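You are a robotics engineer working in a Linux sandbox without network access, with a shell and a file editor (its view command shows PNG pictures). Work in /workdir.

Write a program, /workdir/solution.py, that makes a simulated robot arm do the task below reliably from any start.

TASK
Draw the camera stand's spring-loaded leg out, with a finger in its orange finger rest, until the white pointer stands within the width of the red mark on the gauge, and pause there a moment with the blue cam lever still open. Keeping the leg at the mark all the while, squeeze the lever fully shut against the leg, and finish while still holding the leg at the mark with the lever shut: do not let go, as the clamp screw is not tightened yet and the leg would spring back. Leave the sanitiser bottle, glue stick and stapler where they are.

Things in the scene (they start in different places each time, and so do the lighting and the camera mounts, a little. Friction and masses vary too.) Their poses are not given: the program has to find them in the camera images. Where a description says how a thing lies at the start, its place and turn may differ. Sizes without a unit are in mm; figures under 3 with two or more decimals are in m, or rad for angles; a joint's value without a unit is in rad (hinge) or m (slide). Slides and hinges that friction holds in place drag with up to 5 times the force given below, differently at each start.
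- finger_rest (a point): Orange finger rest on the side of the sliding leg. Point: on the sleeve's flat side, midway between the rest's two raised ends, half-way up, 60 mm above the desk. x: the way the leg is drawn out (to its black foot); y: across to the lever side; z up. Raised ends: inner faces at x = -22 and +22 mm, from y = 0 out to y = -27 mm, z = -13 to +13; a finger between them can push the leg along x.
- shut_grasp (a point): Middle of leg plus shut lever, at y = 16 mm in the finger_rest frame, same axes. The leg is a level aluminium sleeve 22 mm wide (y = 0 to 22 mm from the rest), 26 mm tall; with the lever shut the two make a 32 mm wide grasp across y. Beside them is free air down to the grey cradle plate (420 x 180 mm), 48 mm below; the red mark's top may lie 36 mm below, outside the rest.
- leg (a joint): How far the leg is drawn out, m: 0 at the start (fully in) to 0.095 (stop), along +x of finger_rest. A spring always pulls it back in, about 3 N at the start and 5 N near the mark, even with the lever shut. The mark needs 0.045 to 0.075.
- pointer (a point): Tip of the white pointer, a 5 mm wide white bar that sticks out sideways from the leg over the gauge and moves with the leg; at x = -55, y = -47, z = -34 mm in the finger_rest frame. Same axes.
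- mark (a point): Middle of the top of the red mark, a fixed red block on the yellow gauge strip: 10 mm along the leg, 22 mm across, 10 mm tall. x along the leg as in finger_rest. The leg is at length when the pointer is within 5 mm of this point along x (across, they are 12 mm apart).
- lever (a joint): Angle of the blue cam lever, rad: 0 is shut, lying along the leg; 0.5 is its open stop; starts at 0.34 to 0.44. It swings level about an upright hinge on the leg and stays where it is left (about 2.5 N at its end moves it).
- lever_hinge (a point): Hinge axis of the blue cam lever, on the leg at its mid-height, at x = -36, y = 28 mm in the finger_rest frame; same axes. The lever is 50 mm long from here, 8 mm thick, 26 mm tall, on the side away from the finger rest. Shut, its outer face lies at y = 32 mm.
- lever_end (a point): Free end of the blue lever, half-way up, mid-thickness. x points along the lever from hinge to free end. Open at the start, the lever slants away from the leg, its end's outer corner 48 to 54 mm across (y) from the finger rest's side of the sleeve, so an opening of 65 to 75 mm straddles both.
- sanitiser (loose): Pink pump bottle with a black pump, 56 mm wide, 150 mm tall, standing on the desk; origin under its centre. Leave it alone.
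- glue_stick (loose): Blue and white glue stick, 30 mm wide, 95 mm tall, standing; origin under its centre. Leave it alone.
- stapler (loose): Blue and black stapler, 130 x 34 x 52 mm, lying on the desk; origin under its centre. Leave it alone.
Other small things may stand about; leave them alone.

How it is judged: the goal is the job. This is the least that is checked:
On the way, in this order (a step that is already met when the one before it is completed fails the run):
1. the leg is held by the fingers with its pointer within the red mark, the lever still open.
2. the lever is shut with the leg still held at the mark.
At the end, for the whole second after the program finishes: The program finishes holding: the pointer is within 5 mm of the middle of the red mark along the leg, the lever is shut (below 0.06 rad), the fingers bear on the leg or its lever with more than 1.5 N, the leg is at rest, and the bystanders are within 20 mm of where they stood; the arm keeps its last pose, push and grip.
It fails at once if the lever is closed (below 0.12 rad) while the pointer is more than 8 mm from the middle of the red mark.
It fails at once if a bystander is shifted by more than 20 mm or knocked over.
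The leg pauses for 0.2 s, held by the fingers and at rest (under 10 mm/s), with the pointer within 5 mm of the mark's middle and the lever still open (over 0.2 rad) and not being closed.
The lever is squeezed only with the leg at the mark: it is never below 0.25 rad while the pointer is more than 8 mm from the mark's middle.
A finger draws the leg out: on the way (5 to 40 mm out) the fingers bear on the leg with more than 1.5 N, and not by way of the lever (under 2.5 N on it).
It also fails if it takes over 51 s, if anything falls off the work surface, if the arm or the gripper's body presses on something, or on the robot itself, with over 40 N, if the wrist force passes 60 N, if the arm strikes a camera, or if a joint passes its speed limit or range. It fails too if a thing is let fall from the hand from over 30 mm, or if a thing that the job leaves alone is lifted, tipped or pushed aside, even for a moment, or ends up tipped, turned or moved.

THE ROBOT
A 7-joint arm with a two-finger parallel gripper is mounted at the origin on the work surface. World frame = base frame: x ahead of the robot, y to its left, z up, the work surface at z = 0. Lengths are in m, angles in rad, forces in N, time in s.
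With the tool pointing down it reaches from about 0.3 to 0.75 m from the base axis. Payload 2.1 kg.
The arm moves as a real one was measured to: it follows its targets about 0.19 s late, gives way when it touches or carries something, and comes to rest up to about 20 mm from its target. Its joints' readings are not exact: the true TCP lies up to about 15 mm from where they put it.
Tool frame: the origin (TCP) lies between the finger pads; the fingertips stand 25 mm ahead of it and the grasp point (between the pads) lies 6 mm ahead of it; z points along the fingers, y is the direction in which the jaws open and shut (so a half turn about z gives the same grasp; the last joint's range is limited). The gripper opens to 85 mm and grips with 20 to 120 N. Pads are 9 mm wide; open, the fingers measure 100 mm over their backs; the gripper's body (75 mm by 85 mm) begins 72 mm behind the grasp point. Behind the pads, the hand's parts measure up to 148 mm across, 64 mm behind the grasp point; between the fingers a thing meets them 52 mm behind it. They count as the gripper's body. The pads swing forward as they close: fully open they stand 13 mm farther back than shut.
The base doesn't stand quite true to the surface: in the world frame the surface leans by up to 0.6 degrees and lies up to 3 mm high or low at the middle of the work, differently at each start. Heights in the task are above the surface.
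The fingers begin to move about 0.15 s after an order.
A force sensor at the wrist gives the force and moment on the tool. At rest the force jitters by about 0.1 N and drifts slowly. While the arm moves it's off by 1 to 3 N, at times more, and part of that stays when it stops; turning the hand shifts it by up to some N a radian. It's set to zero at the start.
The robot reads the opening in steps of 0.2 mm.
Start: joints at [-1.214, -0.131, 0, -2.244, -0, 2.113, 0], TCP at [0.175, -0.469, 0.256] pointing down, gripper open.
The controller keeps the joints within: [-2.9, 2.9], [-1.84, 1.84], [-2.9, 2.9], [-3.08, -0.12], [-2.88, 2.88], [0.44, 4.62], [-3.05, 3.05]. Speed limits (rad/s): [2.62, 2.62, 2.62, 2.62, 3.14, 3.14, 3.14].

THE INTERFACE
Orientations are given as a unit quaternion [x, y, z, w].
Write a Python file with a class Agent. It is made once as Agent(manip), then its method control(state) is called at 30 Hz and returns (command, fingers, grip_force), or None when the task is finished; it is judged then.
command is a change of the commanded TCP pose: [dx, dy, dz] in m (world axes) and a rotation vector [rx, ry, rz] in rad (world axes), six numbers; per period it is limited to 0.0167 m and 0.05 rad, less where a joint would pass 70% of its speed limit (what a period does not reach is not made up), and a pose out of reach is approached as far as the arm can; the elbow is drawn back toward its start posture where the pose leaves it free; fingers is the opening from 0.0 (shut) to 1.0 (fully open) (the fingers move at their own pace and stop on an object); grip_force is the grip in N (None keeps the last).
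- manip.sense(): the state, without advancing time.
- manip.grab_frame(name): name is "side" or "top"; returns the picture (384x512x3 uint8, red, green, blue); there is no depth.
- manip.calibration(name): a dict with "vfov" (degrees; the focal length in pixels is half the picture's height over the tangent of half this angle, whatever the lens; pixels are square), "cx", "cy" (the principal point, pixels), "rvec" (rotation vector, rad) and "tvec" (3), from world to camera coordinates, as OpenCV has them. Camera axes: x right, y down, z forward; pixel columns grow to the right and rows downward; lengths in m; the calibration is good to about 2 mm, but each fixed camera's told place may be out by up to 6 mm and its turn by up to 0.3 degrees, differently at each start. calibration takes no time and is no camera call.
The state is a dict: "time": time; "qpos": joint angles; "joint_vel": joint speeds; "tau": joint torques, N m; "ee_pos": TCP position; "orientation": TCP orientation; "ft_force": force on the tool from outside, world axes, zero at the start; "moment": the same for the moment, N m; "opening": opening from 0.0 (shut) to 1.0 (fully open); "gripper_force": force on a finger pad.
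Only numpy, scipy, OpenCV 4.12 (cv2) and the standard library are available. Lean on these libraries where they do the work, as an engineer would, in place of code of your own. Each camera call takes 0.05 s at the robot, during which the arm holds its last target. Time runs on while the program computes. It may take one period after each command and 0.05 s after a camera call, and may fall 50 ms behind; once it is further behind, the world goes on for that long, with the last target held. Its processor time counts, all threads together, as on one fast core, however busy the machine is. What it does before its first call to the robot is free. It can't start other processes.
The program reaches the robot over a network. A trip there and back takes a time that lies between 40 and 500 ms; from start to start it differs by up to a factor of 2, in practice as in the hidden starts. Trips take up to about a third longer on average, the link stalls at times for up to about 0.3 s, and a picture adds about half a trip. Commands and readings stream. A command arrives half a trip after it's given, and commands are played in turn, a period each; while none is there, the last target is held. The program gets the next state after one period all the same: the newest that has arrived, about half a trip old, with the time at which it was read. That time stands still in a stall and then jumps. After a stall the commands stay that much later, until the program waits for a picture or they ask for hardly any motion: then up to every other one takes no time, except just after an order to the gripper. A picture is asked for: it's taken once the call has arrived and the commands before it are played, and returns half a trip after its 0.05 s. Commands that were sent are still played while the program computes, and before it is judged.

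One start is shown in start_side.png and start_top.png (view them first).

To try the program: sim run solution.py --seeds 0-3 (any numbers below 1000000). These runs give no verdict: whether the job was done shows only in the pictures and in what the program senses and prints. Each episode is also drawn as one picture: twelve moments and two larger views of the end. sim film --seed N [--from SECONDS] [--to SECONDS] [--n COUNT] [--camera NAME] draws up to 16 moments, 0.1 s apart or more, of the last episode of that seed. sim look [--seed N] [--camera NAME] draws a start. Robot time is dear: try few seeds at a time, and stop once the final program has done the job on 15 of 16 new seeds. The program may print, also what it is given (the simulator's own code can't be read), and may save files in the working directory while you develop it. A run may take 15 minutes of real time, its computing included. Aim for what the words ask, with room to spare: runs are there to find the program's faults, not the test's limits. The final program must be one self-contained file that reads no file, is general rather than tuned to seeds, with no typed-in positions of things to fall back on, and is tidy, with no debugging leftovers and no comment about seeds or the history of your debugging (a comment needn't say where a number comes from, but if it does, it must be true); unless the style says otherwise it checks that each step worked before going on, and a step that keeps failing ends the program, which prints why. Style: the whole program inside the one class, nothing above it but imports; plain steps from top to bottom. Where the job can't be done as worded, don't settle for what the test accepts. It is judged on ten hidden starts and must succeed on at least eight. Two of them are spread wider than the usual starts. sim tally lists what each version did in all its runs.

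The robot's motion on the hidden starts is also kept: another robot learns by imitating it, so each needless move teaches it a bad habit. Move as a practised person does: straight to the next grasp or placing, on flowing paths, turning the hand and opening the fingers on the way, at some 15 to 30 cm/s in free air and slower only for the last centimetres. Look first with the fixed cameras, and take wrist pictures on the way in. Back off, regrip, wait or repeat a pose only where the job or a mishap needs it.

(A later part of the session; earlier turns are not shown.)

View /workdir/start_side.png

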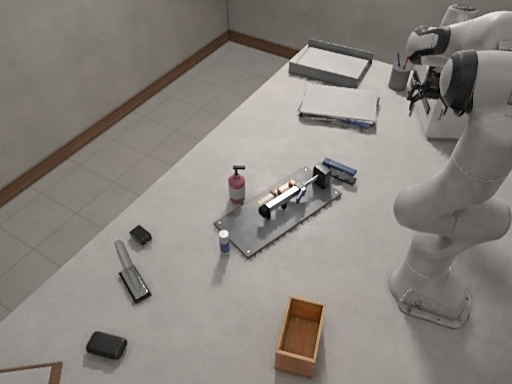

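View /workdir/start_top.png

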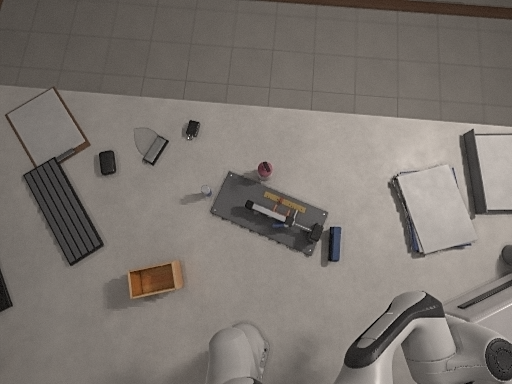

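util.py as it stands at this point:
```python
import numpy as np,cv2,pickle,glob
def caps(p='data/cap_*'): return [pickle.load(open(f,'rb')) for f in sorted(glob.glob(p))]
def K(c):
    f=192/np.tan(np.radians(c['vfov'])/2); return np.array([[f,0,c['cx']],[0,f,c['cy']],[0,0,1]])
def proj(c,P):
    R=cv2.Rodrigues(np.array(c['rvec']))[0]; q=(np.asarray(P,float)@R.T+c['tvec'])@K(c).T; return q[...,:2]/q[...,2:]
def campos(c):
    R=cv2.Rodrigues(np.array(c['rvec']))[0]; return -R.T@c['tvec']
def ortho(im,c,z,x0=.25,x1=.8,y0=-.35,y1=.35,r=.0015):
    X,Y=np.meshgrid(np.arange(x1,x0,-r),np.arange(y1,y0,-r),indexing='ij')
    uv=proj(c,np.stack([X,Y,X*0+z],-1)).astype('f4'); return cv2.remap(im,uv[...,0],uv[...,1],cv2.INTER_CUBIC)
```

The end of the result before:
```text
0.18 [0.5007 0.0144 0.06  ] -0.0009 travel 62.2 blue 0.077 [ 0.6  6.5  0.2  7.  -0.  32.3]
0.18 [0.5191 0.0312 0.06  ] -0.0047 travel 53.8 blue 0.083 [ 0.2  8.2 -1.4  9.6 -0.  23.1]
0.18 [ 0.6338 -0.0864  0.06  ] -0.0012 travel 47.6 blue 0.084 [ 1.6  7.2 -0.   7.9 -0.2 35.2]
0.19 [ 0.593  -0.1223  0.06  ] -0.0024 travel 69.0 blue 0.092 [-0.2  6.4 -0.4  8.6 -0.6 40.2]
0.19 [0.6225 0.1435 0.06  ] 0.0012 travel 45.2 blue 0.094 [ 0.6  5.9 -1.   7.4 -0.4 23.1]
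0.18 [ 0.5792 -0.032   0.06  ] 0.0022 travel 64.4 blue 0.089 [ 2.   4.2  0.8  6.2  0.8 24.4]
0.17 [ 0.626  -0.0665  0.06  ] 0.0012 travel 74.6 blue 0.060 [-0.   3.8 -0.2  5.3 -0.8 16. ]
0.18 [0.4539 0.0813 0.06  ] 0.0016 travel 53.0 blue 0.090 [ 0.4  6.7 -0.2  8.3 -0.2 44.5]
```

```bash
cd /workdir; cat > dev.sh <<'E'
mkdir -p data/old; mv data/run_* data/old/ 2>/dev/null; cat solution.py devtail.py > dev.py; sim run dev.py --seeds $1
E
cat > show.py <<'E'
from util import *
import sys
from scipy.spatial.transform import Rotation as Ro
np.set_printoptions(precision=1,suppress=True,linewidth=220,formatter={'float':'{:6.1f}'.format})
D=caps('data/run_*');rows=[]
for j,d in enumerate(D):
  o,a=d['pose'];F=Ro.from_euler('z',a)
  X,Y=np.meshgrid(np.arange(-.08,.14,.0005),np.arange(.07,-.085,-.0005))
  uv=proj(d['cal']['top'],F.apply(np.c_[X.ravel(),Y.ravel(),X.ravel()*0-.035])+o).reshape(*X.shape,2).astype('f4')
  ims=[cv2.remap(im,uv,None,cv2.INTER_CUBIC) for im in(d['pics'][0]['top'],d['pics'][min(1,len(d['pics'])-1)]['top'],d['top'])]
  u,v=proj(d['cal']['side'],o+F.apply([.05,0,0])).astype(int)
  ims.append(cv2.resize(d['side'][v-31:v+31,u-44:u+44],X.shape[::-1],interpolation=cv2.INTER_CUBIC))
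  rows.append((255*(np.hstack(ims)/255)**.8).astype('u1'))
  print(j,o*1e3,'%.0f'%np.degrees(a),{k:round(v*1e3,1) for k,v in d['v'].items()})
  if str(j) in sys.argv[1:]:
    for l in d['log'][60::4]:
      print('%5.2f %-8s'%(l['time'],l['ph'][:8]),l['ref']*1e3,(l['tcp']-l['ref'])*1e3,l['trim']*1e3,'F',l['f'],'r',np.degrees(F.inv().apply((Ro.from_quat(l['orientation'])*Ro.from_quat(l['q']).inv()).as_rotvec())),'%.1f %.1f %.1f'%(l['w']*1e3,l['opening']*85,l['gripper_force']))
cv2.imwrite('z.png',np.vstack(rows)[...,::-1])
E
bash dev.sh 0-1; python3 show.py 0 1
```

View /workdir/z.png

```text
seed 0: ran (21.73 s, 0.17 s of it while the program computed)
  peaks (forces smoothed over 0.04 s; joint_speed as a share of its limit): {'wrist_N': 19.07, 'joint_speed': 0.53}
  printed:
    short -0.009984358274101185 12.6167
    short 0.0013487711881514375 15.0417
    final 0.0041744097488772 0.030301405152224827 43.49037518755608
    final 0.0043991308856989875 0.030301405152224827 43.49145487796932
seed 1: stopped at 5.19 s: the force at the wrist passed 60 N (5.19 s, 0.12 s of it while the program computed)
  peaks (forces smoothed over 0.04 s; joint_speed as a share of its limit): {'wrist_N': 60.26, 'joint_speed': 0.42}
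  printed:
    Stopped: blocked
seed 0 drawn, picture: /workdir/pics/film_13_0.png
seed 1 drawn, picture: /workdir/pics/film_13_1.png
2 run
0 [ 593.0 -122.3   60.0] 64 {'mark_x': np.float64(14.0), 'travel': np.float64(69.0), 'width': 0.0, 'sleeve_y': np.float64(-7.2), 'hold': np.float64(65.2)}
 2.41 reach_in [ -24.0   52.6  122.5] [-126.8   56.8   34.1] [   0.0    0.0    0.0] F [   0.5   -1.2   -0.4] r [   2.2   -5.1   12.9] 85.0 85.0 0.0
 2.56 reach_in [   0.5   42.8  111.6] [-113.7   55.1   39.1] [   0.0    0.0    0.0] F [  -0.1   -0.4    0.9] r [   1.2   -3.2    9.9] 85.0 85.0 0.0
 2.70 reach_in [  17.5   35.4  100.4] [ -95.6   49.6   44.4] [   0.0    0.0    0.0] F [   0.8    0.1   -1.1] r [   0.3   -1.9    6.9] 85.0 85.0 0.0
 2.83 reach_in [  27.5   30.3   88.5] [ -71.6   41.8   48.2] [   0.0    0.0    0.0] F [   0.9    0.0    0.9] r [  -0.3   -1.1    4.5] 85.0 85.0 0.0
 2.93 reach_in [  30.1   27.6   76.8] [ -51.0   34.9   51.3] [   0.0    0.0    0.0] F [   1.0    0.2    0.6] r [  -0.4   -0.9    3.1] 85.0 85.0 0.0
 3.08 reach_in [  27.6   27.0   67.8] [ -23.3   23.7   44.9] [  -0.3   -0.7   -0.1] F [   1.6    0.4    0.5] r [  -0.2   -0.9    1.9] 85.0 85.0 0.0
 3.19 reach_in [  24.6   27.0   61.3] [  -6.4   16.0   37.8] [  -0.6   -1.8    0.1] F [  -0.7   -0.5    0.4] r [   0.0   -0.9    1.4] 85.0 85.0 0.0
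 3.38 reach_in [  22.2   27.0   56.2] [   5.8    9.0   22.6] [  -0.4   -3.1    0.4] F [   0.2    0.1   -0.8] r [   0.7   -0.7    0.9] 85.0 85.0 0.0
 3.48 reach_in [  20.0   27.0   51.4] [   7.1    7.9   20.0] [  -0.1   -4.3    0.5] F [   0.7    0.1   -0.6] r [   1.1   -0.3    0.7] 85.0 85.0 0.0
 3.64 reach_in [  17.7   27.0   46.5] [   3.2    6.2   16.0] [   0.4   -5.4    0.3] F [  -0.5    0.4   -0.9] r [   1.4    0.6    0.4] 85.0 85.0 0.0
 3.77 reach_in [  15.4   27.0   41.7] [   1.7    3.5   16.9] [   1.1   -6.2   -0.1] F [  -0.2   -0.3    0.7] r [   1.1    0.9    0.2] 85.0 85.0 0.0
 3.92 reach_in [  13.2   27.0   36.9] [   1.0    0.6   17.9] [   2.0   -6.4   -0.5] F [   0.4   -0.1   -0.1] r [   0.7    1.2    0.2] 85.0 85.0 0.0
 4.03 reach_in [  10.9   27.0   32.0] [   2.0   -1.0   19.6] [   2.9   -6.4   -0.9] F [   0.8    0.7    0.8] r [   0.5    1.3    0.1] 85.0 85.0 0.0
 4.17 reach_in [   8.7   27.0   27.2] [   3.0   -2.4   19.4] [   3.8   -6.0   -1.3] F [  -0.6   -0.2    0.6] r [   0.4    1.4   -0.0] 85.0 85.0 0.0
 4.28 reach_in [   6.4   27.0   22.4] [   4.3   -3.2   19.8] [   4.5   -5.6   -1.6] F [   0.1   -0.6    1.1] r [   0.3    1.4   -0.2] 85.0 85.0 0.0
 4.45 reach_in [   4.2   27.0   17.5] [   5.4   -4.4   17.7] [   5.0   -4.9   -1.8] F [   0.7   -0.3   -0.1] r [   0.2    1.4   -0.4] 85.0 85.0 0.0
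 4.57 reach_in [   1.9   27.0   12.7] [   7.0   -5.1   18.0] [   5.2   -4.1   -2.0] F [   0.5   -0.4    0.2] r [   0.2    1.4   -0.5] 85.0 85.0 0.0
 4.71 reach_in [  -0.3   27.0    7.9] [   8.4   -5.8   17.5] [   5.3   -3.3   -2.0] F [  -0.5    0.2    2.9] r [   0.1    1.4   -0.6] 85.0 85.0 0.8
 4.84 reach_in [  -2.6   27.0    3.0] [   8.7   -6.5   19.6] [   5.3   -2.2   -2.0] F [  -0.2    0.2    3.0] r [  -0.1    1.6   -0.7] 85.0 85.0 0.9
 4.97 find_sle [  -4.0   27.8    0.0] [   8.4   -7.7   20.1] [   5.4   -1.4   -2.0] F [  -0.0   -0.1    3.9] r [  -0.3    1.6   -0.8] 85.0 85.0 1.1
 5.11 find_sle [  -4.0   31.2    0.0] [   6.0  -10.4   15.5] [   5.6   -1.4   -2.1] F [  -1.0    0.5    2.0] r [  -0.3    1.6   -0.8] 85.0 85.0 0.7
 5.24 find_sle [  -4.0   34.5    0.0] [   3.2  -12.8    9.5] [   5.7   -1.4   -2.2] F [  -1.1   -1.0    2.8] r [  -0.3    1.6   -0.8] 85.0 85.0 0.8
 5.38 find_sle [  -4.0   37.8    0.0] [   0.7  -15.0    4.0] [   5.9   -1.4   -2.2] F [  -0.3   -0.4    2.4] r [  -0.3    1.7   -0.9] 85.0 85.0 0.8
 5.51 find_sle [  -4.0   41.2    0.0] [  -0.1  -17.4    1.9] [   6.1   -1.4   -2.3] F [  -1.6   -1.1    3.7] r [  -0.3    1.7   -0.9] 85.0 85.0 1.2
 5.63 find_sle [  -4.0   44.5    0.0] [  -0.1  -20.6    1.5] [   6.2   -1.4   -2.3] F [  -1.7   -1.0    4.9] r [  -0.4    1.8   -0.9] 85.0 85.0 1.7
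 5.78 find_sle [  -4.0   47.8    0.0] [  -0.1  -23.8    1.4] [   6.2   -1.4   -2.5] F [  -2.1   -3.0    4.7] r [  -0.6    1.9   -0.9] 85.0 85.0 1.8
 5.90 find_sle [  -4.0   51.2    0.0] [  -0.3  -26.4    0.9] [   6.2   -1.4   -2.7] F [  -2.6   -3.5    4.2] r [  -0.7    1.9   -0.9] 85.0 85.0 1.7
 6.03 find_sle [  -4.0   54.5    0.0] [  -0.7  -27.4   -0.2] [   6.3   -1.4   -2.7] F [  -1.9   -3.2    3.8] r [  -0.7    1.9   -0.9] 85.0 85.0 1.7
 6.17 find_sle [  -4.0   57.8    0.0] [  -1.3  -27.6   -1.3] [   6.5   -1.4   -2.6] F [  -2.7   -3.2    3.4] r [  -0.6    2.0   -0.8] 85.0 85.0 1.7
 6.31 find_sle [  -4.0   61.2    0.0] [  -1.6  -27.5   -2.0] [   6.7   -1.4   -2.3] F [  -3.2   -3.2    2.6] r [  -0.6    2.0   -0.8] 85.0 85.0 1.7
 6.44 draw_leg [  -3.6   61.8    0.0] [  -2.3  -24.8   -2.5] [   7.0   -0.6   -2.0] F [  -2.8   -3.3    2.2] r [  -0.5    2.0   -0.8] 84.9 85.0 1.7
 6.58 draw_leg [  -2.0   61.0    0.0] [  -3.8  -23.3   -2.8] [   7.2    0.7   -1.6] F [  -2.9   -5.8    1.4] r [  -0.7    1.9   -0.6] 84.6 85.0 3.0
 6.72 draw_leg [   0.7   59.7    0.0] [  -6.5  -21.9   -3.0] [   7.5    2.4   -1.2] F [  -3.1   -8.2    0.6] r [  -1.0    1.8   -0.4] 84.0 85.0 4.0
 6.83 draw_leg [   4.3   57.9    0.0] [ -10.2  -20.1   -3.1] [   7.7    4.6   -0.8] F [  -3.1   -8.3    0.2] r [  -1.2    1.7   -0.3] 83.2 85.0 4.2
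 6.97 draw_leg [   8.8   55.7    0.0] [ -14.3  -18.0   -3.1] [   7.9    7.2   -0.4] F [  -3.5   -9.4   -0.8] r [  -1.3    1.7   -0.3] 82.3 84.8 4.7
 7.12 draw_leg [  14.0   53.2    0.0] [ -17.6  -15.7   -3.0] [   8.4   10.1    0.0] F [  -3.3  -10.4   -2.1] r [  -1.5    1.6   -0.2] 81.2 84.3 5.4
 7.22 draw_leg [  19.6   50.4    0.0] [ -21.3  -13.1   -2.9] [   9.4   12.8    0.4] F [  -3.2  -11.7   -3.0] r [  -1.6    1.5   -0.1] 80.0 83.6 6.0
 7.38 draw_leg [  25.7   47.5    0.0] [ -23.6  -10.7   -2.7] [  10.6   15.3    0.8] F [  -3.2  -15.1   -4.3] r [  -1.9    1.3    0.1] 78.7 82.7 7.1
 7.50 draw_leg [  32.0   44.4    0.0] [ -26.3   -8.1   -2.5] [  11.7   17.6    1.1] F [  -3.6  -17.5   -5.8] r [  -2.1    1.0    0.3] 77.3 81.7 8.7
 7.64 draw_leg [  38.4   41.2    0.0] [ -27.4   -5.6   -2.1] [  12.7   19.7    1.4] F [  -4.4  -16.6   -6.7] r [  -2.2    0.8    0.5] 76.0 80.3 8.2
 7.78 draw_leg [  44.7   38.1    0.0] [ -26.3   -3.3   -1.8] [  13.6   21.6    1.7] F [  -3.5  -15.3   -6.4] r [  -2.4    0.5    0.7] 74.6 79.2 7.5
 7.89 draw_leg [  50.9   35.1    0.0] [ -26.0   -0.9   -1.5] [  14.3   23.2    1.9] F [  -3.6  -15.8   -3.2] r [  -2.5    0.2    0.8] 73.3 78.0 8.1
 8.04 draw_leg [  56.7   32.3    0.0] [ -22.9    1.1   -1.1] [  15.0   24.3    2.0] F [  -4.1  -13.8   -4.3] r [  -2.7   -0.2    1.1] 72.1 76.6 6.9
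 8.18 draw_leg [  62.0   29.7    0.0] [ -21.4    3.0   -0.6] [  15.5   25.0    2.1] F [  -4.4  -12.9   -3.5] r [  -2.7   -0.2    1.2] 71.0 75.2 6.7
 8.31 draw_leg [  66.6   27.4    0.0] [ -19.8    4.6    0.0] [  15.8   25.0    2.1] F [  -5.2  -13.0   -3.1] r [  -2.6   -0.2    1.2] 70.0 73.8 6.5
 8.43 draw_leg [  70.5   25.5    0.0] [ -17.9    6.0    0.6] [  16.0   25.0    2.1] F [  -5.9  -13.1   -2.1] r [  -2.5   -0.1    1.2] 69.2 72.6 6.9
 8.57 draw_leg [  73.5   24.1    0.0] [ -14.8    6.8    1.1] [  16.1   25.0    2.0] F [  -5.1  -11.8   -2.9] r [  -2.4    0.0    1.2] 68.5 71.4 6.1
 8.69 draw_leg [  75.3   23.2    0.0] [ -12.3    7.3    1.5] [  16.0   24.9    1.8] F [  -5.6  -11.7   -1.4] r [  -2.3    0.1    1.1] 68.1 70.5 6.7
 8.80 draw_leg [  76.0   22.8    0.0] [  -9.3    7.2    1.9] [  15.9   24.7    1.6] F [  -4.8  -11.0   -1.1] r [  -2.2    0.2    1.0] 68.0 69.8 6.0
 8.96 pause_at [  76.0   22.8    0.0] [  -4.9    6.8    2.3] [  15.7   24.3    1.3] F [  -6.1   -9.9   -0.2] r [  -2.1    0.3    0.9] 68.0 68.8 5.9
 9.10 pause_at [  76.0   22.8    0.0] [  -2.2    6.5    2.5] [  15.4   23.8    1.0] F [  -5.6   -8.6    0.0] r [  -2.0    0.4    0.8] 68.0 68.4 5.5
 9.23 pause_at [  76.0   22.8    0.0] [  -0.7    6.5    2.6] [  15.1   23.1    0.6] F [  -5.3   -8.2    0.5] r [  -2.0    0.5    0.7] 68.0 68.1 5.4
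 9.38 pause_at [  76.0   22.8    0.0] [  -0.3    6.5    2.6] [  14.8   22.5    0.3] F [  -4.9   -8.1    0.9] r [  -2.0    0.5    0.6] 68.0 68.1 5.2
 9.45 pause_at [  76.0   22.8    0.0] [  -0.3    6.4    2.7] [  14.7   21.7   -0.1] F [  -5.0   -7.9    0.9] r [  -2.0    0.5    0.6] 68.0 68.1 5.2
 9.65 pause_at [  76.0   22.8    0.0] [  -0.2    6.4    2.6] [  14.7   20.8   -0.4] F [  -5.2   -7.6    1.5] r [  -2.0    0.5    0.4] 68.0 68.1 5.0
 9.78 pause_at [  76.0   22.8    0.0] [  -0.1    6.4    2.6] [  14.8   19.9   -0.8] F [  -5.1   -7.0    1.7] r [  -2.1    0.5    0.4] 68.0 68.1 4.8
 9.91 pause_at [  76.0   22.8    0.0] [  -0.1    6.4    2.6] [  14.8   19.1   -1.1] F [  -5.0   -6.7    1.9] r [  -2.1    0.5    0.3] 68.0 68.1 4.7
10.01 pause_at [  76.0   22.8    0.0] [  -0.1    6.4    2.6] [  14.8   18.2   -1.5] F [  -5.1   -6.3    2.1] r [  -2.1    0.6    0.2] 68.0 68.1 4.6
10.18 pause_at [  76.0   22.8    0.0] [  -0.0    6.4    2.7] [  14.8   17.4   -1.8] F [  -4.8   -5.9    2.7] r [  -2.0    0.6    0.1] 68.0 68.1 4.4
10.28 pause_at [  76.0   22.8    0.0] [  -0.0    6.4    2.7] [  14.8   16.5   -2.2] F [  -4.9   -5.6    2.8] r [  -2.0    0.7   -0.0] 68.0 68.1 4.2
10.43 pause_at [  76.0   22.8    0.0] [   0.0    6.4    2.7] [  14.8   15.7   -2.6] F [  -4.9   -5.2    3.1] r [  -2.0    0.7   -0.1] 68.0 68.1 4.1
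10.57 pause_at [  76.0   22.8    0.0] [   0.1    6.4    2.7] [  14.8   14.8   -2.9] F [  -5.0   -4.4    3.6] r [  -2.0    0.8   -0.2] 68.0 68.1 4.0
10.68 pause_at [  76.0   22.8    0.0] [   0.1    6.4    2.7] [  14.8   14.0   -3.3] F [  -4.7   -4.4    3.9] r [  -2.0    0.8   -0.3] 68.0 68.1 3.8
10.85 pause_at [  76.0   22.8    0.0] [   0.2    6.4    2.8] [  14.7   13.1   -3.6] F [  -4.9   -3.5    4.2] r [  -1.9    0.8   -0.4] 68.0 68.1 3.6
10.95 pause_at [  76.0   22.8    0.0] [   0.2    6.4    2.8] [  14.7   12.2   -4.0] F [  -4.8   -3.3    4.4] r [  -1.9    0.9   -0.5] 68.0 68.1 3.5
11.10 pause_at [  76.0   22.8    0.0] [   0.2    6.4    2.8] [  14.7   11.4   -4.4] F [  -5.1   -2.9    4.5] r [  -1.8    0.9   -0.5] 68.0 68.1 3.4
11.24 pause_at [  76.0   22.8    0.0] [   0.2    6.3    2.9] [  14.7   10.6   -4.8] F [  -4.8   -2.2    4.6] r [  -1.8    0.9   -0.6] 68.0 68.1 3.2
11.38 pause_at [  76.0   22.8    0.0] [   0.2    6.3    2.9] [  14.6    9.7   -5.2] F [  -5.2   -1.6    5.0] r [  -1.7    1.0   -0.6] 68.0 68.1 3.3
11.52 pause_at [  76.0   22.8    0.0] [   0.2    6.3    2.9] [  14.6    8.9   -5.5] F [  -4.9   -1.1    5.4] r [  -1.6    1.0   -0.6] 68.0 68.1 3.2
11.64 pause_at [  76.0   22.8    0.0] [   0.3    6.3    2.9] [  14.6    8.0   -5.9] F [  -5.1   -0.7    5.9] r [  -1.6    1.0   -0.7] 68.0 68.1 3.3
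11.75 pause_at [  76.0   22.8    0.0] [   0.3    6.3    3.0] [  14.5    7.2   -6.3] F [  -5.0   -0.6    6.2] r [  -1.5    1.1   -0.7] 68.0 68.1 3.5
11.92 pause_at [  76.0   22.8    0.0] [   0.4    6.3    3.0] [  14.5    6.8   -6.5] F [  -4.7   -0.2    6.4] r [  -1.4    1.1   -0.7] 68.0 68.1 3.8
12.03 pause_at [  76.0   22.8    0.0] [   0.4    6.3    3.0] [  14.5    6.8   -6.5] F [  -4.9    0.4    6.3] r [  -1.4    1.1   -0.8] 68.0 68.1 3.8
12.18 pause_at [  76.0   22.8    0.0] [   0.4    6.3    3.1] [  14.5    6.8   -6.5] F [  -4.6    0.9    7.0] r [  -1.3    1.1   -0.8] 68.0 68.1 4.0
12.70 pause_at [  73.1   22.8    0.0] [   3.3    6.3    3.1] [  14.4    5.9   -6.9] F [  -4.5    1.1    7.0] r [  -1.2    1.2   -0.8] 68.0 68.1 4.1
12.81 pause_at [  67.9   22.8    0.0] [   8.6    6.3    3.1] [  14.4    5.1   -7.3] F [  -4.2    1.2    7.2] r [  -1.2    1.2   -0.8] 68.0 68.1 4.1
12.97 pause_at [  65.0   22.8    0.0] [  11.4    6.3    3.1] [  14.3    4.3   -7.8] F [  -4.7    1.2    7.3] r [  -1.2    1.2   -0.8] 68.0 68.1 4.0
13.08 pause_at [  65.0   22.8    0.0] [  11.1    6.2    3.1] [  14.3    3.4   -8.2] F [  -3.9    1.8    7.8] r [  -1.2    1.2   -0.9] 68.0 67.9 4.0
13.23 pause_at [  65.0   22.8    0.0] [   8.8    6.1    3.2] [  14.3    2.6   -8.6] F [  -4.1    3.7    7.3] r [  -1.0    1.3   -0.9] 68.0 67.9 4.0
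13.38 pause_at [  65.0   22.8    0.0] [   5.8    6.0    3.3] [  14.3    1.8   -9.0] F [  -4.4    5.0    8.2] r [  -0.8    1.5   -1.1] 68.0 67.9 4.6
13.47 pause_at [  65.0   22.8    0.0] [   5.0    6.0    3.3] [  14.4    1.0   -9.5] F [  -4.5    5.9    8.8] r [  -0.7    1.5   -1.1] 68.0 67.9 5.0
13.65 pause_at [  65.0   22.8    0.0] [   4.6    6.0    3.3] [  14.2    0.2   -9.9] F [  -4.2    5.7    9.0] r [  -0.7    1.5   -1.1] 68.0 67.9 4.9
13.78 pause_at [  65.0   22.8    0.0] [   4.5    5.9    3.3] [  13.6   -0.6  -10.3] F [  -4.3    5.7    9.4] r [  -0.7    1.5   -1.1] 68.0 67.9 4.8
13.92 pause_at [  65.0   22.8    0.0] [   4.3    6.0    3.2] [  13.0   -1.4  -10.8] F [  -4.5    5.8    9.2] r [  -0.6    1.5   -1.2] 68.0 67.9 4.7
14.03 pause_at [  65.0   22.8    0.0] [   4.0    5.9    3.1] [  12.5   -2.2  -11.2] F [  -4.3    5.7    9.5] r [  -0.6    1.5   -1.2] 68.0 67.9 4.2
14.17 pause_at [  65.0   22.8    0.0] [   3.2    5.7    2.9] [  12.0   -2.9  -11.6] F [  -4.0    5.9   10.1] r [  -0.6    1.5   -1.2] 68.0 67.9 4.0
14.32 pause_at [  65.0   22.8    0.0] [   2.2    5.5    2.6] [  11.7   -3.5  -11.9] F [  -4.1    5.7   10.0] r [  -0.5    1.6   -1.2] 68.0 67.9 3.9
14.43 pause_at [  65.0   22.8    0.0] [   1.5    5.3    2.5] [  11.7   -3.5  -11.9] F [  -4.5    5.2    9.1] r [  -0.5    1.6   -1.3] 68.0 67.9 3.9
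14.56 pause_at [  65.0   22.8    0.0] [   0.8    5.1    2.3] [  11.7   -3.5  -11.9] F [  -4.5    5.1    9.7] r [  -0.5    1.7   -1.3] 68.0 67.9 3.9
15.11 squeeze_ [  65.0   22.7    0.0] [  -0.2    5.0    2.1] [  11.7   -4.0  -12.1] F [  -4.1    5.4    9.8] r [  -0.4    1.7   -1.3] 67.7 67.9 4.1
15.24 squeeze_ [  65.0   22.3    0.0] [  -0.2    5.4    2.0] [  11.8   -4.6  -12.3] F [  -4.1    5.4   10.1] r [  -0.4    1.7   -1.3] 66.6 67.9 4.1
15.38 squeeze_ [  65.0   21.6    0.0] [  -0.2    6.1    2.0] [  11.8   -5.3  -12.6] F [  -4.2    5.4   10.0] r [  -0.4    1.7   -1.3] 64.6 67.9 4.1
15.52 squeeze_ [  65.0   20.7    0.0] [  -0.3    6.9    2.2] [  11.8   -5.9  -12.9] F [  -4.6    5.5    9.9] r [  -0.4    1.7   -1.3] 62.1 67.6 4.0
15.65 squeeze_ [  65.0   19.5    0.0] [  -0.4    7.6    2.3] [  11.9   -6.5  -13.2] F [  -4.5    4.5   10.0] r [  -0.4    1.7   -1.3] 59.0 66.7 4.1
15.78 squeeze_ [  65.0   18.2    0.0] [  -0.4    7.8    2.4] [  11.9   -7.0  -13.5] F [  -3.8    4.7   10.1] r [  -0.5    1.7   -1.2] 55.5 65.1 4.2
15.88 squeeze_ [  65.0   16.9    0.0] [  -0.5    8.0    2.4] [  12.0   -7.4  -13.8] F [  -4.4    5.5    9.9] r [  -0.5    1.7   -1.2] 51.8 63.4 4.1
16.05 squeeze_ [  65.0   15.5    0.0] [  -0.4    7.1    2.7] [  12.0   -7.6  -14.2] F [  -4.9    5.6   11.4] r [  -0.6    1.6   -1.2] 48.1 59.4 4.8
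16.18 squeeze_ [  65.0   14.1    0.0] [  -0.2    6.8    3.3] [  12.1   -7.6  -14.6] F [  -4.6    6.8   11.7] r [  -0.7    1.6   -1.2] 44.3 56.6 4.9
16.28 squeeze_ [  65.0   12.8    0.0] [  -0.0    6.7    3.9] [  12.1   -7.6  -15.1] F [  -4.8    5.7   12.1] r [  -0.7    1.6   -1.1] 40.7 53.3 5.0
16.40 squeeze_ [  65.0   11.6    0.0] [   0.1    6.5    4.4] [  12.1   -7.6  -15.6] F [  -5.2    7.8   14.1] r [  -0.7    1.6   -1.1] 37.4 50.3 9.4
16.57 squeeze_ [  65.0   10.5    0.0] [   0.6    6.2    5.1] [  12.0   -7.5  -16.3] F [  -4.0    6.1   12.6] r [  -0.6    1.4   -1.7] 34.6 45.8 22.4
16.71 squeeze_ [  65.0    9.7    0.0] [  -0.0    5.4    5.5] [  12.0   -7.5  -17.0] F [  -4.3    6.3   13.0] r [  -0.6    1.2   -2.4] 32.3 42.0 23.7
16.82 squeeze_ [  65.0    9.1    0.0] [  -0.6    5.0    5.7] [  12.1   -7.5  -17.7] F [  -4.1    4.1   14.7] r [  -0.6    1.2   -2.6] 30.7 39.7 24.8
16.97 squeeze_ [  65.0    8.9    0.0] [  -0.5    3.4    6.0] [  12.2   -7.6  -18.5] F [  -5.2    5.4   14.4] r [  -0.7    1.2   -2.6] 30.0 36.4 20.5
17.10 squeeze_ [  65.0    8.8    0.0] [  -0.1    2.1    6.2] [  12.2   -7.6  -18.7] F [  -4.4    5.0   15.9] r [  -0.8    1.2   -2.7] 0.0 33.6 19.3
17.24 squeeze_ [  65.0    8.8    0.0] [  -0.1    1.5    6.5] [  12.2   -7.6  -18.7] F [  -4.3    5.3   16.5] r [  -0.8    1.2   -2.7] 0.0 31.9 28.3
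17.37 squeeze_ [  65.0    8.8    0.0] [  -0.3    1.5    6.6] [  12.2   -7.6  -18.7] F [  -4.5    5.6   16.0] r [  -0.7    1.3   -2.7] 0.0 31.0 34.2
17.52 squeeze_ [  65.0    8.8    0.0] [  -0.3    1.4    6.6] [  12.3   -7.6  -18.7] F [  -4.5    5.8   16.4] r [  -0.7    1.3   -2.7] 0.0 30.3 43.5
17.62 squeeze_ [  65.0    8.8    0.0] [  -0.3    1.4    6.6] [  12.3   -7.6  -18.7] F [  -4.8    5.8   16.2] r [  -0.7    1.3   -2.8] 0.0 30.3 43.5
17.75 squeeze_ [  65.0    8.8    0.0] [  -0.3    1.4    6.6] [  12.3   -7.6  -18.7] F [  -4.9    5.9   16.2] r [  -0.7    1.3   -2.8] 0.0 30.3 43.5
18.27 check_ho [  65.0    8.8    0.0] [  -0.3    1.4    6.7] [  12.4   -7.6  -18.7] F [  -4.8    6.0   16.1] r [  -0.7    1.3   -2.7] 0.0 30.3 43.5
18.38 check_ho [  65.0    8.8    0.0] [  -0.3    1.4    6.6] [  12.4   -7.6  -18.7] F [  -4.8    6.1   16.3] r [  -0.7    1.3   -2.7] 0.0 30.3 43.5
18.52 check_ho [  65.0    8.8    0.0] [  -0.3    1.4    6.7] [  12.4   -7.6  -18.7] F [  -5.0    5.9   16.4] r [  -0.7    1.3   -2.7] 0.0 30.3 43.5
18.66 check_ho [  65.0    8.8    0.0] [  -0.3    1.4    6.6] [  12.4   -7.6  -18.7] F [  -4.8    5.8   16.0] r [  -0.7    1.3   -2.7] 0.0 30.3 43.5
19.13 check_ho [  65.0    8.8    0.0] [  -0.3    1.4    6.6] [  12.4   -7.6  -18.7] F [  -4.8    5.7   16.3] r [  -0.7    1.3   -2.7] 0.0 30.3 43.5
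19.28 check_ho [  65.0    8.8    0.0] [  -0.3    1.4    6.7] [  12.4   -7.6  -18.7] F [  -5.0    6.1   16.3] r [  -0.7    1.3   -2.7] 0.0 30.3 43.5
19.43 check_ho [  65.0    8.8    0.0] [  -0.3    1.4    6.7] [  12.4   -7.6  -18.7] F [  -4.8    6.0   16.4] r [  -0.7    1.3   -2.7] 0.0 30.3 43.5
19.56 check_ho [  65.0    8.8    0.0] [  -0.2    1.4    6.7] [  12.4   -7.6  -18.7] F [  -4.9    5.8   16.4] r [  -0.7    1.3   -2.7] 0.0 30.3 43.5
```

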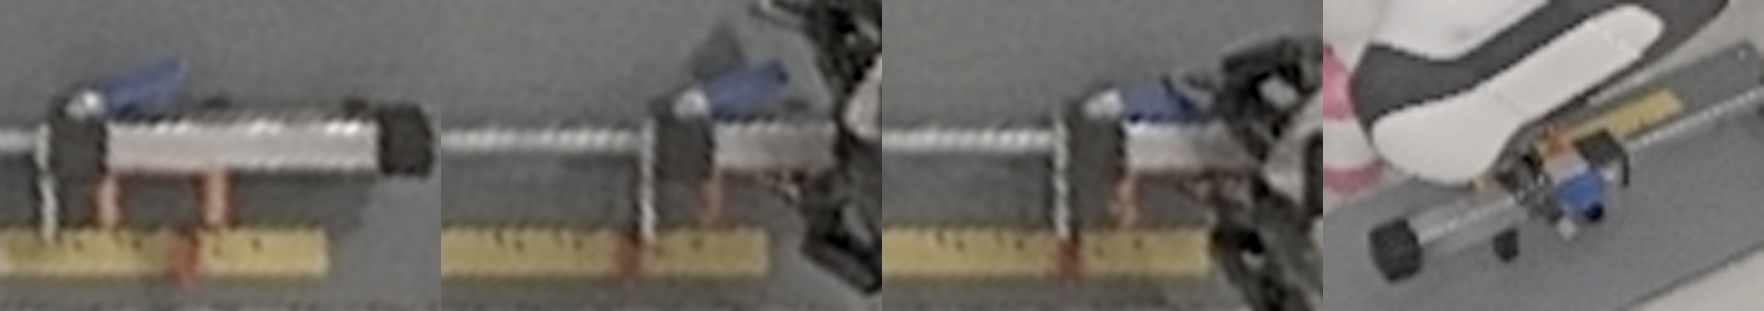

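```bash
cd /workdir; sim film --seed 1 --from 3.6 --to 5.2 --n 6 --camera side; ls -t pics | head -1
```

View /workdir/pics/film_13_1.png

```text
picture: /workdir/pics/part_0_1.png
part_0_1.png
```

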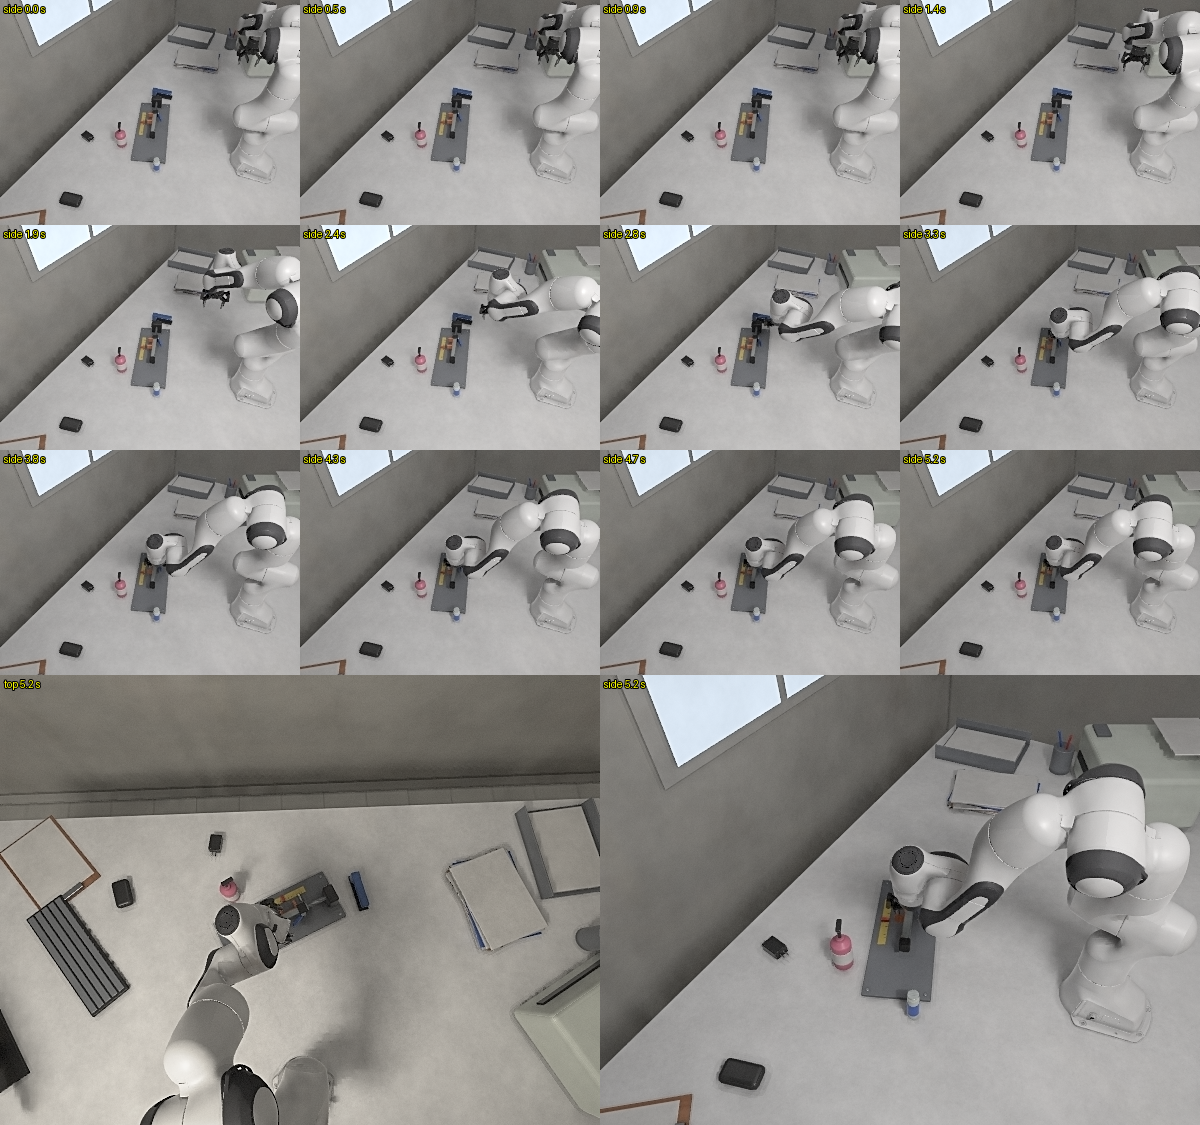

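```bash
cd /workdir; cat > a4.py <<'E'
from util import *
from scipy.spatial.transform import Rotation as Ro
def outline(w):
    h=w/2;a=np.sqrt(57**2-(h-5.9)**2)-43.7+11.5
    L=[]
    for s in(1,-1):
        L.append([(0,s*(h+3.5),a),(0,s*(h+3.5),a-50)])
        L.append([(0,s*(h+8),a-59),(0,s*(h+25),a-65)])
        L.append([(0,s*(h+25),a-65),(0,s*62,-100)])
    return np.array(L)*1e-3
rows=[];Z=8
for d in caps('data/probe*'):
  o,a=d['pose'];F=Ro.from_euler('z',a)
  for n in('top','side'):
    u,v=proj(d['cal'][n],o+[0,0,.07]).astype(int);r=[]
    for p in [d['pics'][i] for i in(1,2,4)]:
      im=cv2.resize(p[n][v-33:v+27,u-40:u+40],None,fx=Z,fy=Z,interpolation=cv2.INTER_CUBIC);im=(255*(im/255)**.7).astype('u1')
      st=p['st'];R=Ro.from_quat(st['orientation'])
      def draw(P,c):
        q=((proj(d['cal'][n],P)-[u-40,v-33]+.5)*Z).astype('i4');cv2.polylines(im,[q],False,c,1)
      for l in outline(st['opening']*85): draw(R.apply(l)+st['ee_pos'],(0,255,0))
      draw(F.apply([[-.085,-.071,-.046],[.085,-.071,-.046],[.085,-.047,-.046],[-.085,-.047,-.046],[-.085,-.071,-.046]])+o,(255,0,0))
      draw(F.apply([[-.03,0,.013],[.11,0,.013],[.11,.022,.013],[-.03,.022,.013]])+o,(255,0,0))
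      r.append(im)
    rows.append(np.hstack(r))
cv2.imwrite('z.png',np.vstack(rows)[...,::-1])
E
python3 a4.py
```

View /workdir/z.png

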